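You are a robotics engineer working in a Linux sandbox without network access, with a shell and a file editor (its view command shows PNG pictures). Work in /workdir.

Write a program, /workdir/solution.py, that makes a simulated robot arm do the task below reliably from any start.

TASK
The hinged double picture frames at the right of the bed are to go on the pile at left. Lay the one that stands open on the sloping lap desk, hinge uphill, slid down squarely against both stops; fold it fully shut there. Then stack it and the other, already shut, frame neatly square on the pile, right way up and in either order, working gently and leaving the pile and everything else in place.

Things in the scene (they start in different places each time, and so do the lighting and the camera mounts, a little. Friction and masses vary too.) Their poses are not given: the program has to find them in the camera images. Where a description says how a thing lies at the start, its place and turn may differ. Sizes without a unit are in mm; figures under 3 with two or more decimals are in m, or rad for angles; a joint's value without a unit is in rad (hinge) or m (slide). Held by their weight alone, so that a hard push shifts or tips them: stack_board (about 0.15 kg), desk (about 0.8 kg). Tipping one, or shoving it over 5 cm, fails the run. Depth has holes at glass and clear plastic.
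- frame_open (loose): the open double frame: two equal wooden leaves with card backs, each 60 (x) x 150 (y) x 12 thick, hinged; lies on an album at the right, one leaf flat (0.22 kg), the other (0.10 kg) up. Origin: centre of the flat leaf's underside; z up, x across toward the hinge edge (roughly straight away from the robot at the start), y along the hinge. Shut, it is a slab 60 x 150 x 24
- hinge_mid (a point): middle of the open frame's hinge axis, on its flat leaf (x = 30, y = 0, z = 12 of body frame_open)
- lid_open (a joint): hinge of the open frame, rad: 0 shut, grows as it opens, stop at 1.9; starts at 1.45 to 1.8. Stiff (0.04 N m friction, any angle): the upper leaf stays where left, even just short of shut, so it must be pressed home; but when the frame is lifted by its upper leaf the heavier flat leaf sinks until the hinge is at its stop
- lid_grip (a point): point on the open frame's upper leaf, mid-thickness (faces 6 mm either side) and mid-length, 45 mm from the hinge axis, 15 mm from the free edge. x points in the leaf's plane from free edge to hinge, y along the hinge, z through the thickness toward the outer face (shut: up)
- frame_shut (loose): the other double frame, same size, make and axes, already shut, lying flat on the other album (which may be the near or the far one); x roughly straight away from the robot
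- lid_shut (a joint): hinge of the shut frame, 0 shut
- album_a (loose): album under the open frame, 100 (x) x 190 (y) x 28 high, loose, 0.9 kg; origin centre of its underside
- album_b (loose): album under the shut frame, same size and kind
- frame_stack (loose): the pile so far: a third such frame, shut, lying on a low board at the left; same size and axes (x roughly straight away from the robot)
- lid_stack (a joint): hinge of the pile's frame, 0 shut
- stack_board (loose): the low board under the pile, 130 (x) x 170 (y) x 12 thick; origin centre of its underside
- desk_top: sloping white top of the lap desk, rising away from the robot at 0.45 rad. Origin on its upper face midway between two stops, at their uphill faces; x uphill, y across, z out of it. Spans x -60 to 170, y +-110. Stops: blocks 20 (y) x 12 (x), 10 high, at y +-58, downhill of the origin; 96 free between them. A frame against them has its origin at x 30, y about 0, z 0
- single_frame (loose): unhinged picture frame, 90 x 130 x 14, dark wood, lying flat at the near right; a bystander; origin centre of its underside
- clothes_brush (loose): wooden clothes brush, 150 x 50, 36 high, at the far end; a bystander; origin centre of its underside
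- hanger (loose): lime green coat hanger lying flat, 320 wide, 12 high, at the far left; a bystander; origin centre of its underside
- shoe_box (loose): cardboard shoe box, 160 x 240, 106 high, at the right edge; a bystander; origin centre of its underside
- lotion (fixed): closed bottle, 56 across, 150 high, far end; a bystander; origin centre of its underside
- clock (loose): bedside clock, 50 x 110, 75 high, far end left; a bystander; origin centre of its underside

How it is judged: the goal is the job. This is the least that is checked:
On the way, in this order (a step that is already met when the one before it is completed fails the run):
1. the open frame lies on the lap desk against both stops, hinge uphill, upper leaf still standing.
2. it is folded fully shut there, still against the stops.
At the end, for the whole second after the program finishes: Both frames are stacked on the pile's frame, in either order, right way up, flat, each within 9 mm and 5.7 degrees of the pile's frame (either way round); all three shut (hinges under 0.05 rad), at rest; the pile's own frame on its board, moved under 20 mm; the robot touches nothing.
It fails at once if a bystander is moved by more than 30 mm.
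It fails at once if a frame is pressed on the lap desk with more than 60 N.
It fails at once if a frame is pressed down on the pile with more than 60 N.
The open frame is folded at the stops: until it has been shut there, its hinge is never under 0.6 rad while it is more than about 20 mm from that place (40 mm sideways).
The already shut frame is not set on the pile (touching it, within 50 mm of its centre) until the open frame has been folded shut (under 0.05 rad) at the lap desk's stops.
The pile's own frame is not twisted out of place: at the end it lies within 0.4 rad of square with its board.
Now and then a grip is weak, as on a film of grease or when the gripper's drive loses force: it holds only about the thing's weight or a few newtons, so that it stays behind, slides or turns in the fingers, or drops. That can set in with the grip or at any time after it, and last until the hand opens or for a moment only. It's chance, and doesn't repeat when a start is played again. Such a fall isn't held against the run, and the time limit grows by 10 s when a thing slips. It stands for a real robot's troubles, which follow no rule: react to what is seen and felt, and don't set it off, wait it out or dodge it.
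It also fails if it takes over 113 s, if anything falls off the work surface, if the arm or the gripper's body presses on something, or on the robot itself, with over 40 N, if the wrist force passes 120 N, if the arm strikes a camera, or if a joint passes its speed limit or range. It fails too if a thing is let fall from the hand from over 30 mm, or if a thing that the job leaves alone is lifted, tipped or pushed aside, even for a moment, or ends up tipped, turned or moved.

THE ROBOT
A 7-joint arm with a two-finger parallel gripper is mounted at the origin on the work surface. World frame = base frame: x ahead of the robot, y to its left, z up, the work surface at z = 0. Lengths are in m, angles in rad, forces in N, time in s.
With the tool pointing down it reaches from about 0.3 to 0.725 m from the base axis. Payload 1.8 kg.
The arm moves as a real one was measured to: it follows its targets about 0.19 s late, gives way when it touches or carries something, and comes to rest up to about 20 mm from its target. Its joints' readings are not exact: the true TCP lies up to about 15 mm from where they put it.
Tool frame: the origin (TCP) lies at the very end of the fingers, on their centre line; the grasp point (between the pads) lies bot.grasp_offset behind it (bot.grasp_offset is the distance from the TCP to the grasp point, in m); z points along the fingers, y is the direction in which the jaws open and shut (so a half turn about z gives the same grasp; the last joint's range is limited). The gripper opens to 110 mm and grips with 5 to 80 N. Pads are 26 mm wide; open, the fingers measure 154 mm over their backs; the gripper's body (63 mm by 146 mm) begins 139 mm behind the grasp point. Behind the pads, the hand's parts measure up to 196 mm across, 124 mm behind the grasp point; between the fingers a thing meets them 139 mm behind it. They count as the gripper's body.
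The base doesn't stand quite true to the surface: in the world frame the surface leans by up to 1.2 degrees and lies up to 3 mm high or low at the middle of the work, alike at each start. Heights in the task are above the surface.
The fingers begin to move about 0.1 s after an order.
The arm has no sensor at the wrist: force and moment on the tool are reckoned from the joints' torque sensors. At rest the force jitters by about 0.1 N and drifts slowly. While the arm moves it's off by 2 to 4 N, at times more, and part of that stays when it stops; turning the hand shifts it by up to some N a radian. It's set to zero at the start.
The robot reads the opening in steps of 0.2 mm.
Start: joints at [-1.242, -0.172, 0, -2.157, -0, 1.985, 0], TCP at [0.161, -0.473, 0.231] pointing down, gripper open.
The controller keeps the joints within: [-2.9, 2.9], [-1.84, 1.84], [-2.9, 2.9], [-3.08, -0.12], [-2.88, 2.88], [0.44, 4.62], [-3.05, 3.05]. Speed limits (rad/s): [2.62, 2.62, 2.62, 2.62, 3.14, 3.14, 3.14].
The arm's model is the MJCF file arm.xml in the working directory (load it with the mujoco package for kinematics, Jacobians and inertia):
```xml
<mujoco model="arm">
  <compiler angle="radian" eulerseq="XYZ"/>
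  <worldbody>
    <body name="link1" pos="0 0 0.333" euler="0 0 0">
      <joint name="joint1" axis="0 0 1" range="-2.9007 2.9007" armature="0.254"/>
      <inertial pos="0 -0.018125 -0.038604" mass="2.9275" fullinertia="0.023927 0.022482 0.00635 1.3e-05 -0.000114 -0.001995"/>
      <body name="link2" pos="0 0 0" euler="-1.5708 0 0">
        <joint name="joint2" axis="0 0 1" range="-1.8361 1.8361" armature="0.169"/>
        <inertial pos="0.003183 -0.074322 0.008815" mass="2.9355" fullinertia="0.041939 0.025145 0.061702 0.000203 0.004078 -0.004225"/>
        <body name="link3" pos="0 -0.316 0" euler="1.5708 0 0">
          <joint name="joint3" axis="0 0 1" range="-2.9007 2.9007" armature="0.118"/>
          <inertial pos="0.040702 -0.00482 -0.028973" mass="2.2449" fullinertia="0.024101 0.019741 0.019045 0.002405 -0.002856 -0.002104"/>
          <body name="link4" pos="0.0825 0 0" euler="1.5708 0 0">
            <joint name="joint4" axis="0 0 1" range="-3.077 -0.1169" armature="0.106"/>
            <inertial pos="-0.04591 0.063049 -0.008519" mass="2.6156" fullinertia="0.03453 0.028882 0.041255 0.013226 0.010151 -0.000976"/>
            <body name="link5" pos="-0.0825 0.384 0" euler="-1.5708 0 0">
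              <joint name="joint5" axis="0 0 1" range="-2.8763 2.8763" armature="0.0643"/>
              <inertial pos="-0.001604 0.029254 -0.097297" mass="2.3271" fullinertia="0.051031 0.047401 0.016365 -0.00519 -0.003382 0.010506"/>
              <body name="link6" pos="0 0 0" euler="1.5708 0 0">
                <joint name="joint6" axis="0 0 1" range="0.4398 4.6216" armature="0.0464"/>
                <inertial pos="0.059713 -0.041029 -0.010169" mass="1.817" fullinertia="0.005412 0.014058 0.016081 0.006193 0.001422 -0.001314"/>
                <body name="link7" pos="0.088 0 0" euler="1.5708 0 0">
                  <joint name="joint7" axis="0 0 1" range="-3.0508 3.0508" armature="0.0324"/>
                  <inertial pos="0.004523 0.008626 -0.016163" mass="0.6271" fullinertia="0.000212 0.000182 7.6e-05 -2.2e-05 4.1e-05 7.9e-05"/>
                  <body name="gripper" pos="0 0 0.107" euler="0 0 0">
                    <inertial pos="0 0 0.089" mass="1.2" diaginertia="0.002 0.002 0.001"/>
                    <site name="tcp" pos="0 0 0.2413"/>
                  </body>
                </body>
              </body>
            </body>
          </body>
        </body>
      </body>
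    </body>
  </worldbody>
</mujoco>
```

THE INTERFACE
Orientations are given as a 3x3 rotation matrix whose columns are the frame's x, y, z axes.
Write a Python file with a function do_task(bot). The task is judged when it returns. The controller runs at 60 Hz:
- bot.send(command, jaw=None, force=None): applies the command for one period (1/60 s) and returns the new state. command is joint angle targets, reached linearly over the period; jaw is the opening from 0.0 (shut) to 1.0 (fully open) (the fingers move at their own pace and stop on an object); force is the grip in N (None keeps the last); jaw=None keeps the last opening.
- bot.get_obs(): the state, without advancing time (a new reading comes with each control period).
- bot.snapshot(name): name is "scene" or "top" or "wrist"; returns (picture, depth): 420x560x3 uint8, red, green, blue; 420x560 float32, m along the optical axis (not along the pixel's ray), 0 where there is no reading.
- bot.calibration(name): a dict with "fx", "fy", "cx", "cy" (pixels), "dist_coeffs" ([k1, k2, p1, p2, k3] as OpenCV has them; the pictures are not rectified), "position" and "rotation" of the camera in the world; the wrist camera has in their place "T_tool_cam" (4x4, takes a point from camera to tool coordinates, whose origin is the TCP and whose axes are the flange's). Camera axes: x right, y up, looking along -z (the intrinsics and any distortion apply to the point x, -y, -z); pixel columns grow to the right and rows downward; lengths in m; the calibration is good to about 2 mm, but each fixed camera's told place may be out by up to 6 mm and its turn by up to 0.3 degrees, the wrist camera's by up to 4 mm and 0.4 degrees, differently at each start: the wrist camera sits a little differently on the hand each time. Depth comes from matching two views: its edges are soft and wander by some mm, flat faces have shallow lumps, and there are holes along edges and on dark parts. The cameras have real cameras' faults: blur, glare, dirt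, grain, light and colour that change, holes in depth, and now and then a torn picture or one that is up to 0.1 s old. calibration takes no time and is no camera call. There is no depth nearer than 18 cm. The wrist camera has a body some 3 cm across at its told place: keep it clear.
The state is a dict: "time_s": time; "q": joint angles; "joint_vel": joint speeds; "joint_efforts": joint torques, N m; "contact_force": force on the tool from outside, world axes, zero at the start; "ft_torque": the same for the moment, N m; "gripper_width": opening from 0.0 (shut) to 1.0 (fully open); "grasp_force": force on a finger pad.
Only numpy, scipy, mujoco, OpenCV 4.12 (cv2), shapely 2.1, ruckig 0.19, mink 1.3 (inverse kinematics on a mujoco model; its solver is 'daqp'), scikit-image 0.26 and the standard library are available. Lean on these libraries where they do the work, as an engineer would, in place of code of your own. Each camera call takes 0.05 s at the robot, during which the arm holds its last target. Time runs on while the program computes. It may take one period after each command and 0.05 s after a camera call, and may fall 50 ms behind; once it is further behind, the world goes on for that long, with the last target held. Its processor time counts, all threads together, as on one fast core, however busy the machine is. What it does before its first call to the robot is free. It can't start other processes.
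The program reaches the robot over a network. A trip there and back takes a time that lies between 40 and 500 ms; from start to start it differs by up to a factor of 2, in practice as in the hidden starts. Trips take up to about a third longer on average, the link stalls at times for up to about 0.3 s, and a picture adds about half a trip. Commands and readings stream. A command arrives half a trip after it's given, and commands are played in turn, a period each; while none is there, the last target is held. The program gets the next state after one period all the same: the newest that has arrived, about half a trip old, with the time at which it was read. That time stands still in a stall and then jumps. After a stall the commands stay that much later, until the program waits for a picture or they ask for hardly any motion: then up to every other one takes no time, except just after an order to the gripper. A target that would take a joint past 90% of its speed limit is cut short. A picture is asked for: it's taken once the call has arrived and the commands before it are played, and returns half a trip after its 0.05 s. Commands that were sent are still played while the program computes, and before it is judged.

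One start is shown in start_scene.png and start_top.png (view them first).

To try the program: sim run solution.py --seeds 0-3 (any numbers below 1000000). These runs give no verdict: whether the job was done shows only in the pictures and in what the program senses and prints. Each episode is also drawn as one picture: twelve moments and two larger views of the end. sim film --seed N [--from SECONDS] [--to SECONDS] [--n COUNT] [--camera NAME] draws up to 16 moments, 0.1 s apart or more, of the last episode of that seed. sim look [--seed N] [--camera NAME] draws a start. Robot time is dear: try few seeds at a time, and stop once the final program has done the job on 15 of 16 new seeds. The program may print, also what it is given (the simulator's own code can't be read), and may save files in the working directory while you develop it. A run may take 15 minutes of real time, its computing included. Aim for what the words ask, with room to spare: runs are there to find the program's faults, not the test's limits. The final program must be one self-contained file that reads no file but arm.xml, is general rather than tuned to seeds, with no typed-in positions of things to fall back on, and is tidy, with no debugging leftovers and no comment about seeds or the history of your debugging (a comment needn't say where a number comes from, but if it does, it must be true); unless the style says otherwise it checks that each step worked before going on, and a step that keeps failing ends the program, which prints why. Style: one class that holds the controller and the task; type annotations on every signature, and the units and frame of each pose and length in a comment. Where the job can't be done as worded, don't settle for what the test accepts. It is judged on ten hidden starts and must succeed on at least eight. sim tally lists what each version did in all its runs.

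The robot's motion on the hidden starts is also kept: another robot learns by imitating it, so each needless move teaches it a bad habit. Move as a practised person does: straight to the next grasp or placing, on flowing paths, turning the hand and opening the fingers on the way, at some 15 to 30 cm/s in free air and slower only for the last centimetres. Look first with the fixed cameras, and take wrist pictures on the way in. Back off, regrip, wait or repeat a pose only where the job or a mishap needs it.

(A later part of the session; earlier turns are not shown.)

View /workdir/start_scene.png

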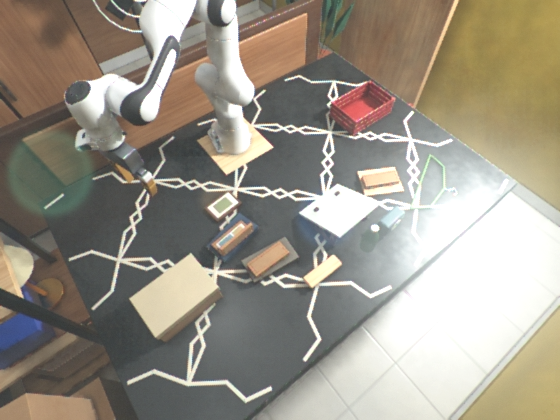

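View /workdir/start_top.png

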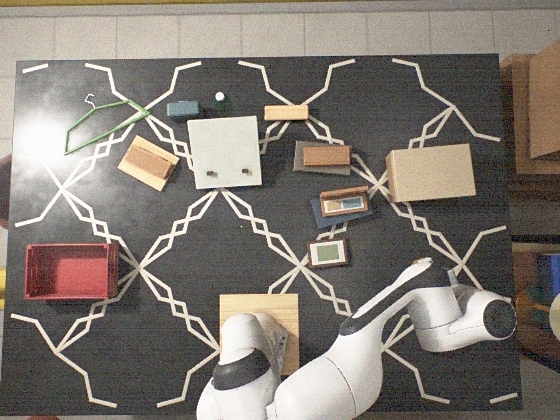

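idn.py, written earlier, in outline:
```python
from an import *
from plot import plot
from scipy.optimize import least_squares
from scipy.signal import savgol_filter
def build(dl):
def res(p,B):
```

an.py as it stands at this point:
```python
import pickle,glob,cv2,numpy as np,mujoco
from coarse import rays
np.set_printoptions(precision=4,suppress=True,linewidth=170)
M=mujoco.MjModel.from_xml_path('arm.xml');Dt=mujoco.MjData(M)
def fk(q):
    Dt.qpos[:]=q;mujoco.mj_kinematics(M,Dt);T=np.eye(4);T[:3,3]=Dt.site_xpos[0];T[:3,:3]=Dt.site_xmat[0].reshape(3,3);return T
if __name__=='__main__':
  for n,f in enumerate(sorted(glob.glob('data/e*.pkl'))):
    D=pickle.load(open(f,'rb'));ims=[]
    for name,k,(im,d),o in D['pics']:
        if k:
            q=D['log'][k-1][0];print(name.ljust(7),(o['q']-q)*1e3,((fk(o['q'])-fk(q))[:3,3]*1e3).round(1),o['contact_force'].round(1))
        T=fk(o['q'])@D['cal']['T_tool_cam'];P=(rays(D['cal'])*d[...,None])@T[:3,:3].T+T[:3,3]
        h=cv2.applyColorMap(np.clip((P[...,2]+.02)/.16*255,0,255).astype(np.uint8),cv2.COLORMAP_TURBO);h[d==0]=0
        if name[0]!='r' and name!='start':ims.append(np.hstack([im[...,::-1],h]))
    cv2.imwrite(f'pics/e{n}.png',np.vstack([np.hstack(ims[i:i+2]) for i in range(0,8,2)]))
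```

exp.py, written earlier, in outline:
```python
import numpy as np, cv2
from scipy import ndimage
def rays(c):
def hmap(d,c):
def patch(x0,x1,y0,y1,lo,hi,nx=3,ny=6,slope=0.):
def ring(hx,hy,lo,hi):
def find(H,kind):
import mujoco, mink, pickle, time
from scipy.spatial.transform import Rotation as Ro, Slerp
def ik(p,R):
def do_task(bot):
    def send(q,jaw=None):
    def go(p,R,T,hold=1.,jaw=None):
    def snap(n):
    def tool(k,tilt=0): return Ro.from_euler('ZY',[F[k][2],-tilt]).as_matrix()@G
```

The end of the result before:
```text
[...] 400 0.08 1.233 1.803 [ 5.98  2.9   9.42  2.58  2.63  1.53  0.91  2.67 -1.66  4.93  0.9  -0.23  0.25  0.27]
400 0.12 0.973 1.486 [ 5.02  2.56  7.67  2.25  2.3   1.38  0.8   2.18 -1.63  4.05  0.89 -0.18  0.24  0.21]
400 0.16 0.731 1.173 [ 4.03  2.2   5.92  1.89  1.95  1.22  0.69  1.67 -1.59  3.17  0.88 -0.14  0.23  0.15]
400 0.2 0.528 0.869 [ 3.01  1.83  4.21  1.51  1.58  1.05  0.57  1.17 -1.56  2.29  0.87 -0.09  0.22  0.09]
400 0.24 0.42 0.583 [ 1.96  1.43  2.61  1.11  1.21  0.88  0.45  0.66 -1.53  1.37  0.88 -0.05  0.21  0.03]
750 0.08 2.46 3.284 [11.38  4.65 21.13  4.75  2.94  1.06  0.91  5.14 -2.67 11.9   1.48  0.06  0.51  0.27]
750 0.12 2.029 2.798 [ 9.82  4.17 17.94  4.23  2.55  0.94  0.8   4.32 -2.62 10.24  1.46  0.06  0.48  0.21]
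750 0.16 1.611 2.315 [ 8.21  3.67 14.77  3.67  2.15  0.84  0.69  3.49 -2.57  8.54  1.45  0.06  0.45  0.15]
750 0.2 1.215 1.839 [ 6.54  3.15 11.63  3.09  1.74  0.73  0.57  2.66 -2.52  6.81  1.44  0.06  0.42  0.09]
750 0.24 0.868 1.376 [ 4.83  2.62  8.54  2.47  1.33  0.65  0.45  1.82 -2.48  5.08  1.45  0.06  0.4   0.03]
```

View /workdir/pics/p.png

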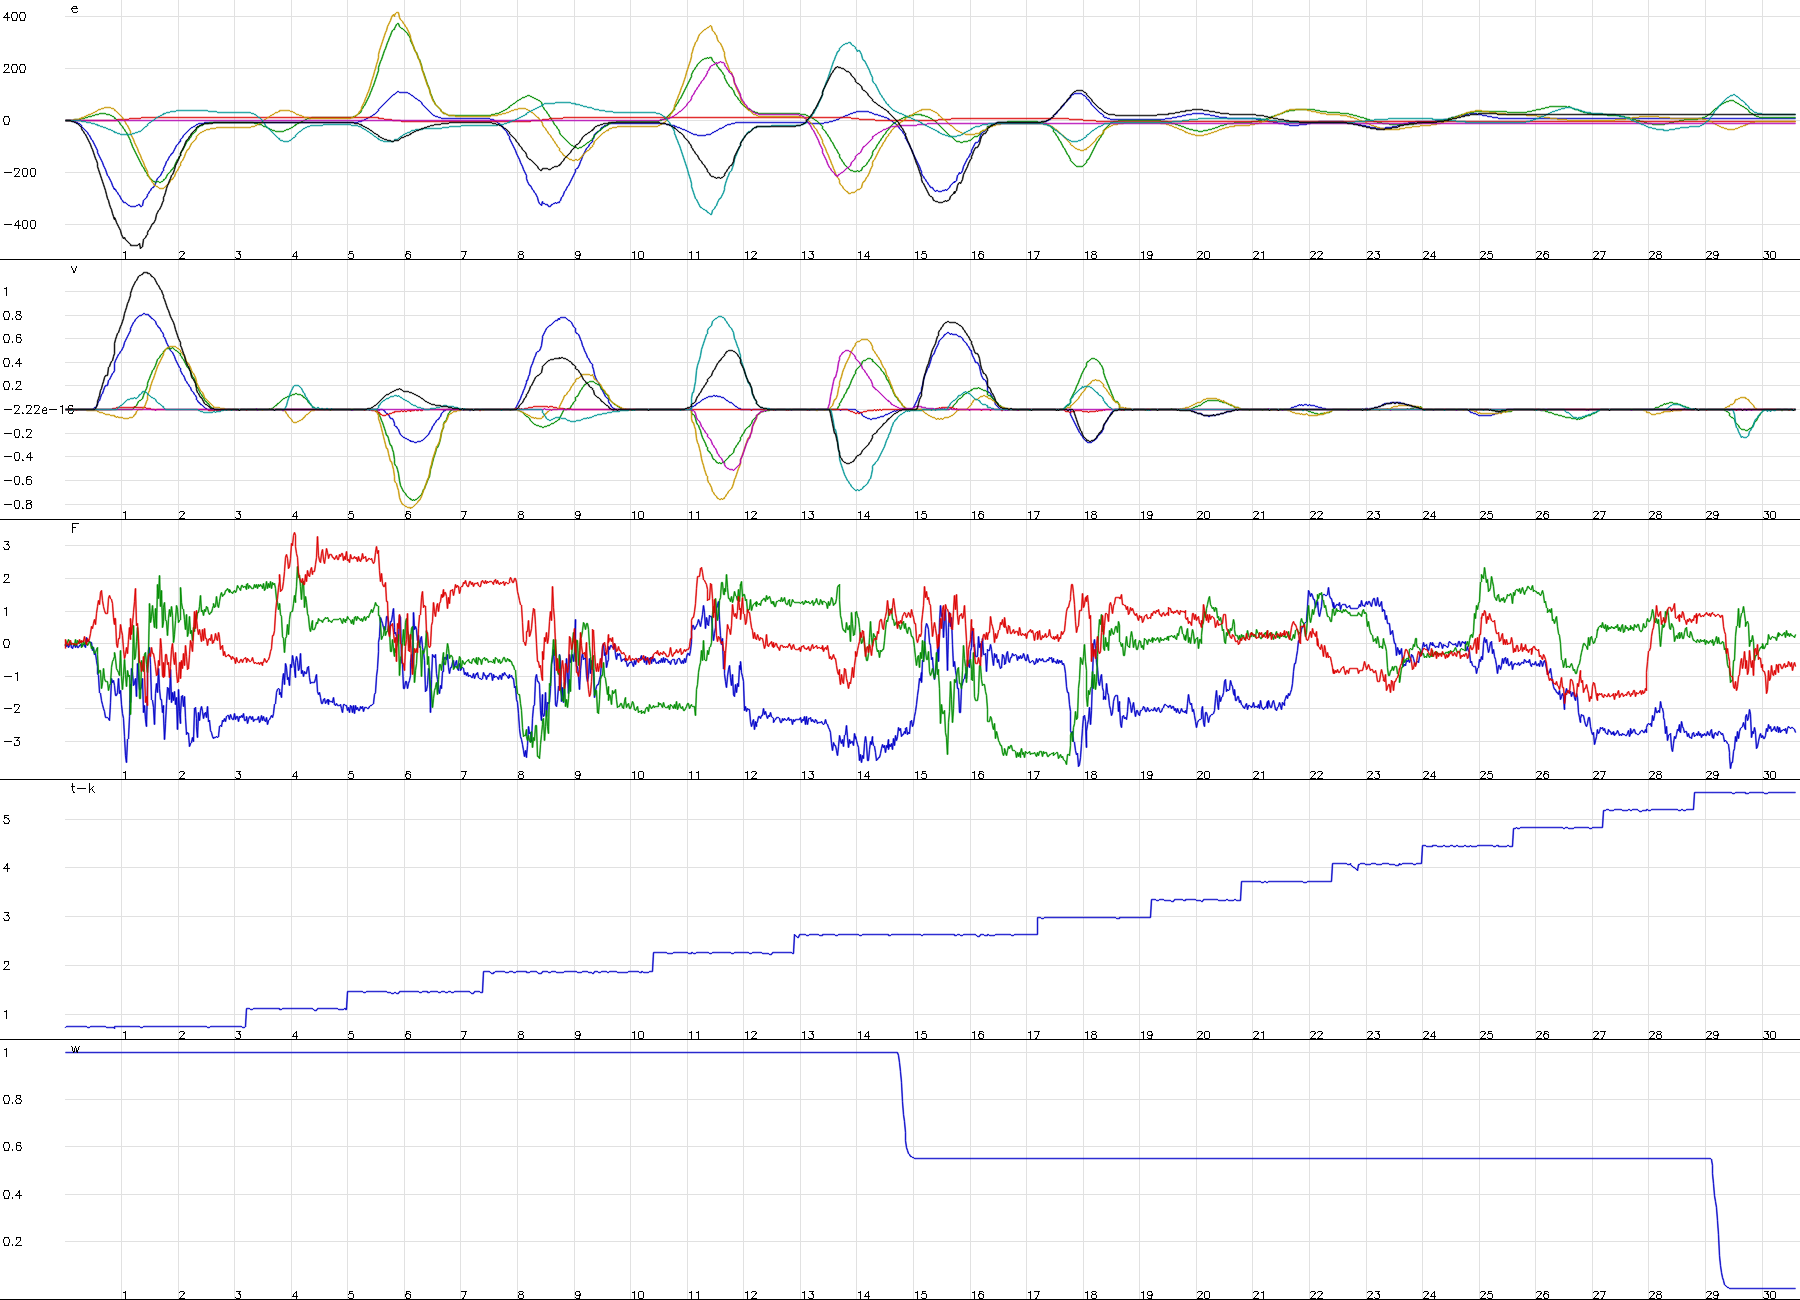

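```bash
cd /workdir; cat > idn2.py <<'E'
from idn import *
for dl in ([.18,.22],[.21,.25],[.24,.28],[.27,.31],[.3,.34]):
    B=build(dl)
    def f(x):
        p=x.copy();p[:7]=p0[:7]
        return np.r_[res(p,B)[0].ravel(),(x[:7]-p0[:7])]
    s=least_squares(f,p0,loss='soft_l1',f_scale=.1);r=res(s.x,B)[0];n=len(r)//2
    print(dl,r[:n].std().round(3),r[n:].std().round(3),r.std(0).round(2));print(s.x[7:14],s.x[14:21],s.x[21:28],s.x[28:],sep='\n')
E
python idn2.py | tail -25
```

```text
[0.18, 0.22] 0.251 0.189 [0.36 0.31 0.09 0.27 0.1  0.16 0.07]
[ 10.1014   7.0568 -35.2792   6.3225   6.0059   3.8712   1.9509]
[0.6039 0.9543 2.0379 0.6689 0.6751 0.6447 0.2293]
[ 0.1356 -0.884   0.4662  0.4486  0.018   0.0453 -0.0451]
[194.3376   7.2757  21.7544   1.129 ]
[0.21, 0.25] 0.268 0.159 [0.39 0.31 0.09 0.25 0.08 0.14 0.05]
[  8.8933   6.6923 -38.2931   5.9418   5.1628   2.9847   1.7294]
[0.6497 1.0157 2.1439 0.6873 0.69   0.7219 0.2607]
[ 0.1457 -1.1079  0.4525  0.6166  0.0413  0.1088 -0.0511]
[262.6575  12.1263  27.0609   1.7721]
[0.24, 0.28] 0.308 0.154 [0.45 0.32 0.1  0.28 0.08 0.14 0.05]
[  7.38     6.1678 -44.9351   5.4723   4.2238   2.247    1.4777]
[0.7227 1.1061 2.2038 0.7459 0.7513 0.7856 0.288 ]
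[ 0.1581 -1.341   0.3734  0.7956  0.0241  0.1655 -0.056 ]
[339.0263  15.8023  30.5913   2.0339]
[0.27, 0.31] 0.354 0.196 [0.52 0.38 0.1  0.33 0.09 0.16 0.06]
[  5.758    5.5406 -57.2666   4.7283   3.1712   1.4711   1.1894]
[0.7864 1.1794 2.3213 0.806  0.7832 0.8283 0.3094]
[ 0.1491 -1.4826  0.2564  0.9066  0.0069  0.1995 -0.0586]
[387.3124  18.2721  26.996    1.9156]
[0.3, 0.34] 0.397 0.264 [0.61 0.46 0.11 0.39 0.1  0.18 0.07]
[  4.1832   4.8234 -72.0523   3.7894   2.0755   0.7172   0.8732]
[0.8333 1.1841 2.4712 0.8326 0.7926 0.8361 0.3154]
[ 0.1417 -1.4568  0.1346  0.898   0.0183  0.1939 -0.0601]
[380.9244  18.5897  16.3666   1.3907]
```

```bash
cd /workdir; cat > idn3.py <<'E'
import idn,io,contextlib
from idn import *
full=list(idn.data)
p=p0.copy();p[28]=400;p[14:21]=[.75,1.15,.8,.8,.77,.8,.3];p[21:28]=[.15,-1.5,0,.9,0,.2,-.05]
segs=[(c,t,q,v,[a,b]) for c,t,q,v,ks in full for a,b in zip(ks[:-1],ks[1:])]
ds=np.arange(.12,.34,.008);BB=[]
for s in segs:
    idn.data[:]=[s];BB.append([build([d]) for d in ds])
for it in range(5):
    best=[int(np.argmin([np.abs(res(p,B)[0]).mean() for B in Bs])) for Bs in BB]
    B=[np.concatenate([Bs[b][i] for Bs,b in zip(BB,best)]) for i in range(5)]
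    def f(x): return np.r_[res(x,B)[0].ravel(),(x[:7]-p0[:7])*3,(x[7:14]-p0[7:14])*1]
    p=least_squares(f,p,loss='soft_l1',f_scale=.1).x
    r,tau=res(p,B)
print(ds[best],r.std(0));print(p[:7],p[7:14],p[14:21],p[21:28],p[28:],sep='\n')
k=np.arange(len(r))/30
plot('pics/p.png',[(f'j{j+1}',k,np.c_[tau[:,j],np.clip(B[1][:,j]*5,-1.5,1.5)]) for j in range(7)])
E
python idn3.py | tail -8
```

View /workdir/pics/p.png

```text
[1.  2.5 1.  1.  1.  0.5 1.  1.  1.5 1.  1.  1.  1.  1.  1.  1.  1.  0.5 1.  1.  1.  1.  1.  0.5 1.  1.  2.  1.  1.  1.  1.  0.5 1.  1.  1.  1.  1.  1.5 1.  1.  1.  1.
 1.  0.  0.  2.  0.5 1.  1.  0.5 1.  1.  3.  1.  1.  1.  1.  1.  1.  0.5] (array([ 0.,  1.,  2.,  3.,  5.,  9., 22., 23., 24., 25., 26.]), array([ 194, 1501,  109,   16,    1,    1,    6,    2,    3,    1,    1]))
[0.24  0.216 0.216 0.256 0.224 0.264 0.216 0.336 0.336 0.232 0.192 0.248 0.2   0.208 0.304 0.312 0.288 0.296 0.32  0.304 0.296 0.28  0.296 0.336 0.272 0.304 0.28  0.288] [0.376  0.2794 0.1365 0.2079 0.0573 0.133  0.0421]
[40.0079 30.0095 50.0001 25.0025 34.9973 24.9903  9.9974]
[5.7655 6.0511 4.8159 5.2178 3.212  2.0091 1.241 ]
[0.8867 1.2471 1.0734 0.8553 0.8003 0.8116 0.3338]
[ 0.1275 -1.6453  0.2835  1.0258  0.0046  0.2514 -0.0613]
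[435.3078  18.6337  37.9629   2.3686]
```

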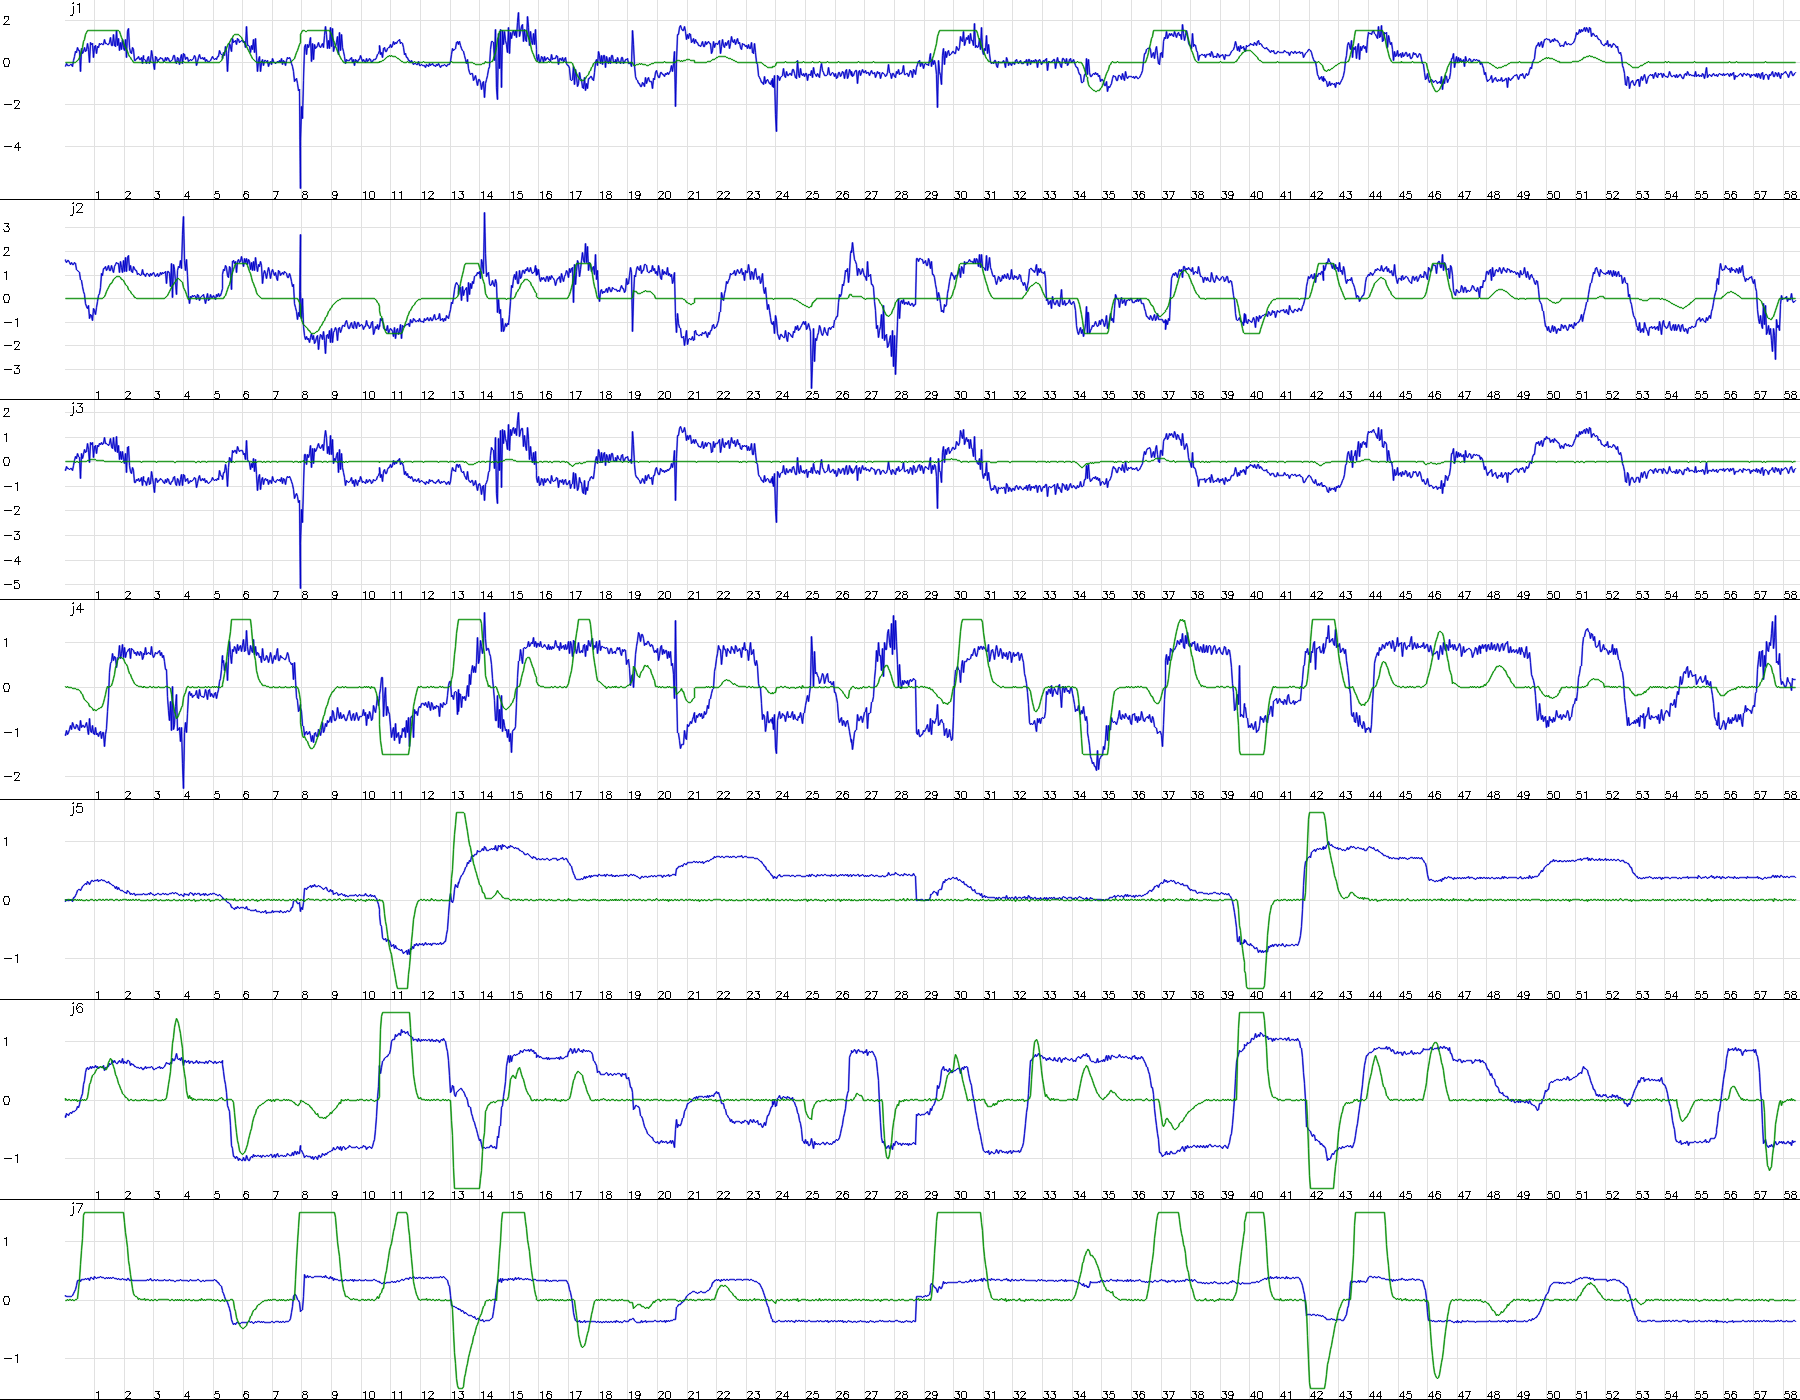

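```bash
cd /workdir; cat >> idn3.py <<'E'
e,v,Ma,J,g=B
def full(x):
    p=np.r_[p0[:7],x[:7],x[7:14],x[14:21],400,15,37,2]
    return res(p,(e,v,Ma+np.einsum('nij,i->nj',J,np.r_[0,0,x[21],0,0,0])+g*x[22],J,g))[0]
for w in (0.,3.):
  s=least_squares(lambda x:np.r_[full(x).ravel(),x[14:21]*w,(x[:7]-p0[7:14]),x[22]*w*100],np.r_[p[7:28],0,0],loss='soft_l1',f_scale=.1)
  print(s.cost,s.x[:7],s.x[7:14],s.x[14:21],s.x[21:],sep='\n')
E
python idn3.py | tail -10
cat > fing.py <<'E'
from an import *
rows=[]
for f in sorted(glob.glob('data/c*.pkl')):
    D=pickle.load(open(f,'rb'));c=D['wrist_cal'];T=c['T_tool_cam']
    for im,d in D['wrist']:
        P=((rays(c)*d[...,None])@T[:3,:3].T+T[:3,3])*1e3
        m=(d>0)&(d<.26)
        img=np.full((300,900,3),255,np.uint8);Q=P[m]
        for k,s in enumerate((-1,1)):
            q=Q[Q[:,1]*s>0]
            for off,a in ((75+k*450,q[:,0]),(250+k*450,q[:,1]-s*55)):
                u=(off+a*3).astype(int);w=(230+q[:,2]*4).astype(int);ok=(u>=0)&(u<900)&(w>=0)&(w<300);img[w[ok],u[ok]]=0
                cv2.line(img,(off,0),(off,300),(0,0,255))
        cv2.line(img,(0,230),(900,230),(0,0,255))
        h=cv2.applyColorMap(np.clip((d-.17)/.08*255,0,255).astype(np.uint8),cv2.COLORMAP_TURBO);h[d==0]=0
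    rows.append(np.hstack([img]+[cv2.resize(a[s],(300,300),interpolation=cv2.INTER_NEAREST) for s in (np.s_[215:315,80:180],np.s_[215:315,310:410]) for a in (h,im[...,::-1])]))
cv2.imwrite('pics/f.png',np.vstack(rows))
E
python fing.py
```

View /workdir/pics/f.png

```text
55.71557702263777
[5.1713 5.8368 2.4265 5.0901 3.2312 2.1089 1.2013]
[0.8496 1.1649 0.9798 0.8158 0.7829 0.7521 0.3032]
[ 0.1242 -0.6639  0.1995  0.1678  0.004   0.017  -0.0582]
[ 2.5137 -0.0151]
56.292559203171955
[5.1766 5.8596 1.266  5.0898 3.2406 2.1005 1.2004]
[0.8491 1.1586 0.9899 0.8135 0.7799 0.7548 0.3031]
[ 0.1218 -0.8279  0.1679  0.3541 -0.0036  0.0857 -0.0574]
[ 1.3267 -0.0006]
```

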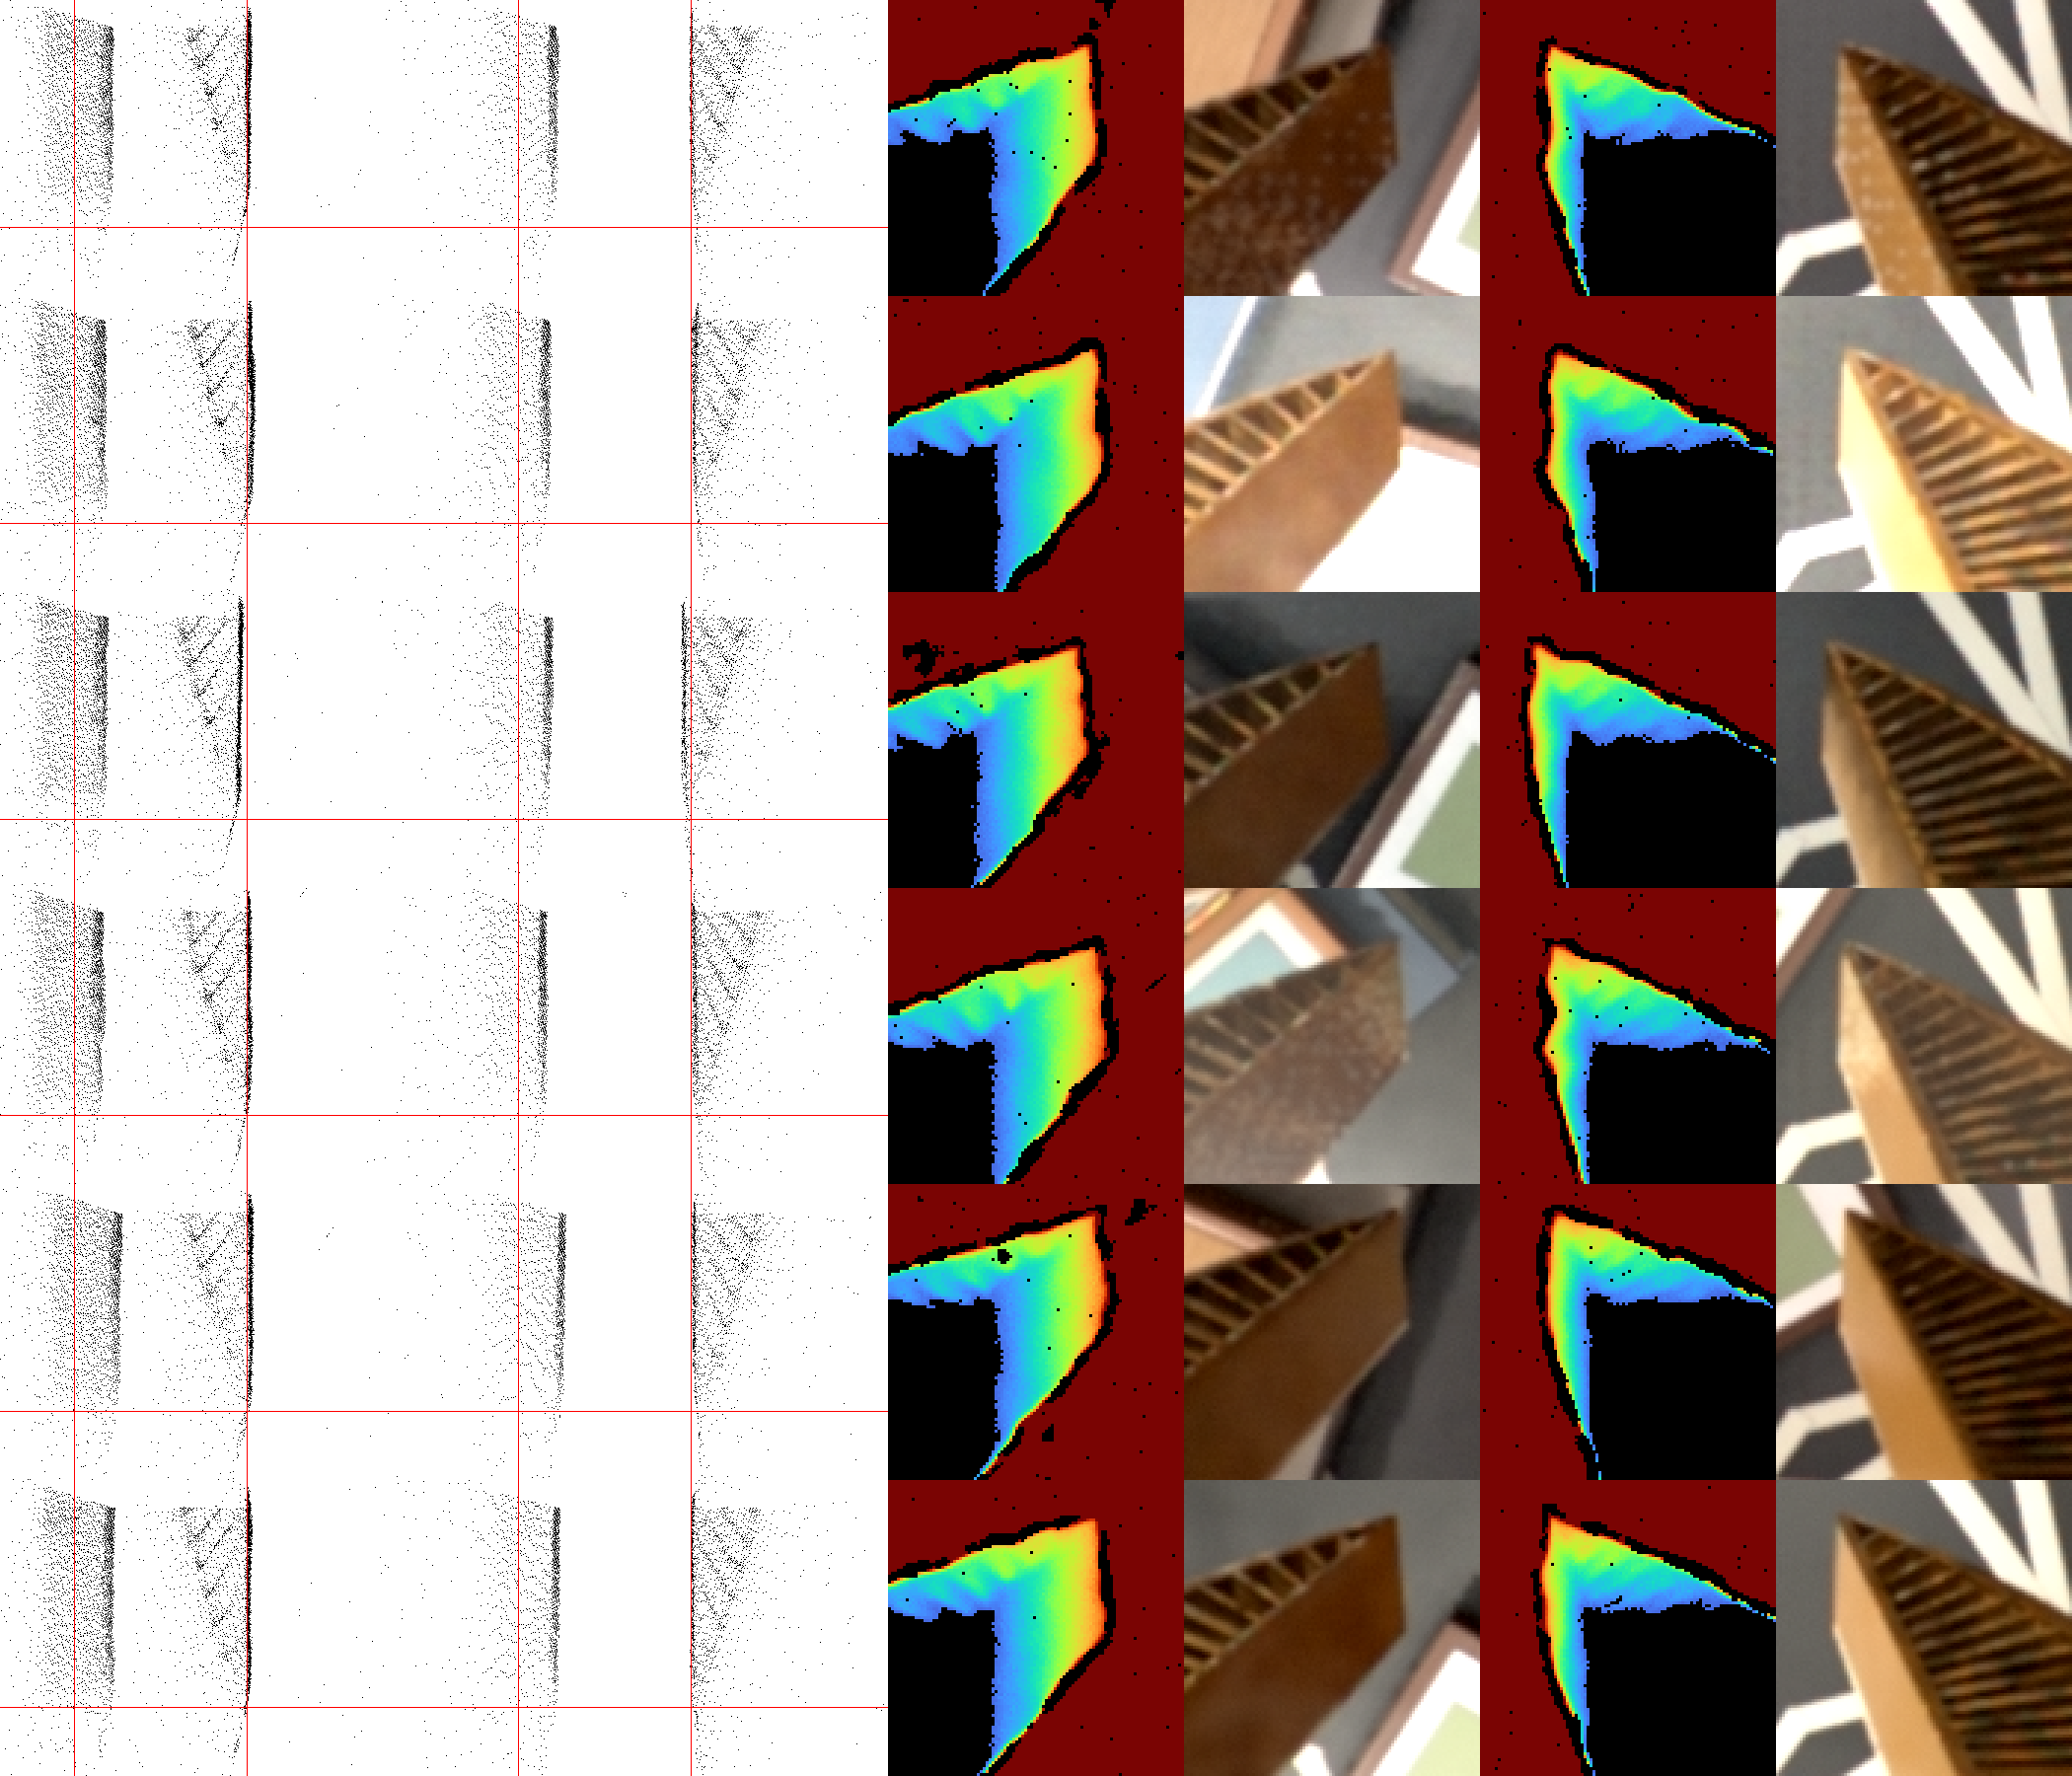

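```bash
cd /workdir; cat > bed.py <<'E'
from an import *
for f in sorted(glob.glob('data/e*.pkl')):
    D=pickle.load(open(f,'rb'));print(D['w'])
    for name,k,(im,d),o in D['pics']:
        Tt=fk(o['q']);T=Tt@D['cal']['T_tool_cam'];P=((rays(D['cal'])*d[...,None])@T[:3,:3].T+T[:3,3])[d>0][::5]
        A=np.c_[P[:,:2]-Tt[:2,3],np.ones(len(P))];w=np.array([0,0,np.percentile(P[:,2],30)])
        for tol in (.015,.01,.006,.004,.003,.003):
            m=abs(P[:,2]-A@w)<tol;w=np.linalg.lstsq(A[m],P[m,2],rcond=None)[0]
        print(name.ljust(7),Tt[:3,3],w,(P[m,2]-A[m]@w).std().round(5),m.mean().round(2))
E
python bed.py
cat > j.py <<'E'
import exp,numpy as np
from exp import *
np.set_printoptions(precision=2,suppress=True)
for p,t,yaw in (([.42,.1,.08],.45,0),([.39,0,.08],.45,.2),([.37,0,.08],.3,0),([.35,0,.08],.45,0),([.3,.3,.12],0,0),([.6,.4,.06],0,-.3),([.3,0,.12],0,0)):
    cfg.update(np.array([0,-.17,0,-2.15,0,1.98,1.5]))
    for i in range(100): q=ik(np.array(p),Ro.from_euler('ZY',[yaw,-t]).as_matrix()@G)
    print(p,t,q,cfg.get_transform_frame_to_world('link6','body').translation())
E
python j.py
```

```text
[ 0.0062  0.004  -0.0034]
start   [ 0.1613 -0.4729  0.2299] [ 0.0086 -0.0178  0.0014] 0.00091 0.86
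open    [ 0.4277 -0.2981  0.1768] [ 0.0255 -0.0172  0.0045] 0.00088 0.7
open2   [ 0.4311 -0.3003  0.1262] [ 0.0263 -0.0166  0.0044] 0.00082 0.66
shut    [ 0.579  -0.2569  0.1457] [ 0.0289 -0.0148  0.0068] 0.00083 0.66
desk    [0.559  0.0407 0.193 ] [ 0.0384 -0.0063  0.0072] 0.00088 0.58
desk2   [0.529  0.043  0.1513] [0.0372 0.0006 0.0082] 0.00083 0.55
pile    [0.4114 0.3437 0.1268] [0.0395 0.0117 0.0067] 0.00079 0.83
pile2   [0.5022 0.3484 0.076 ] [0.0406 0.009  0.008 ] 0.00076 0.77
r+      [0.5298 0.3526 0.0763] [0.0412 0.0084 0.0087] 0.00076 0.77
r-      [0.5131 0.3523 0.0722] [0.0406 0.0089 0.0085] 0.00075 0.77
r+      [0.5065 0.3722 0.0769] [0.0407 0.0096 0.0084] 0.00076 0.75
r-      [0.5103 0.3563 0.0719] [0.0407 0.0091 0.0083] 0.00075 0.76
r+      [0.5112 0.3569 0.0958] [0.0408 0.0088 0.0084] 0.00077 0.77
r-      [0.5025 0.3507 0.0793] [0.0408 0.009  0.008 ] 0.00076 0.77
closed  [0.5096 0.3556 0.1237] [0.0412 0.0088 0.0084] 0.00081 0.8
[ 0.0074  0.0091 -0.0028]
start   [ 0.1613 -0.4729  0.2299] [ 0.0046 -0.0187  0.0013] 0.00091 0.89
open    [ 0.5837 -0.2236  0.1751] [ 0.0269 -0.0151  0.0067] 0.00085 0.71
open2   [ 0.58   -0.222   0.1258] [ 0.0272 -0.0148  0.0063] 0.00081 0.65
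shut    [ 0.3632 -0.2301  0.1468] [ 0.0234 -0.015   0.0032] 0.00088 0.72
desk    [0.4625 0.1099 0.194 ] [ 0.0351 -0.0003  0.0059] 0.00089 0.59
desk2   [0.4399 0.109  0.1525] [0.0324 0.0065 0.0084] 0.00084 0.54
pile    [0.3068 0.3498 0.1267] [0.0336 0.0161 0.005 ] 0.00079 0.8
pile2   [0.3946 0.3388 0.076 ] [0.0347 0.0133 0.0059] 0.00075 0.69
r+      [0.4196 0.3422 0.0769] [0.0352 0.0124 0.0064] 0.00076 0.69
r-      [0.404  0.3423 0.0728] [0.0347 0.0129 0.006 ] 0.00075 0.7
r+      [0.3984 0.3621 0.0771] [0.0346 0.0136 0.0062] 0.00076 0.71
r-      [0.4002 0.3468 0.0727] [0.0347 0.0131 0.006 ] 0.00075 0.7
r+      [0.4021 0.3483 0.0963] [0.035  0.0128 0.0063] 0.00077 0.7
r-      [0.3949 0.3422 0.0789] [0.0348 0.0132 0.0059] 0.00076 0.69
closed  [0.4012 0.3474 0.1237] [0.0352 0.0143 0.0065] 0.00087 0.7
[0.42, 0.1, 0.08] 0.45 [ 0.17 -0.41 -0.   -3.01 -0.67  3.03  2.39] [0.21 0.04 0.37]
[0.39, 0, 0.08] 0.45 [-0.25 -0.57  0.44 -3.08  1.09  2.87  0.53] [0.19 0.03 0.37]
[0.37, 0, 0.08] 0.3 [-0.13 -0.62  0.21 -3.08  0.28  2.75  1.39] [0.19 0.02 0.39]
[0.35, 0, 0.08] 0.45 [ 0.19 -0.4  -0.07 -2.8   2.88  3.45 -1.22] [0.27 0.03 0.43]
[0.3, 0.3, 0.12] 0 [ 0.79 -0.28  0.   -2.57 -0.    2.29  2.36] [0.24 0.24 0.47]
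[0.6, 0.4, 0.06] 0 [ 0.59  0.67 -0.   -1.43 -0.    2.1   2.46] [0.53 0.35 0.41]
[0.3, 0, 0.12] 0 [-0.   -0.73  0.   -2.92 -0.    2.19  1.57] [0.21 0.   0.47]
```

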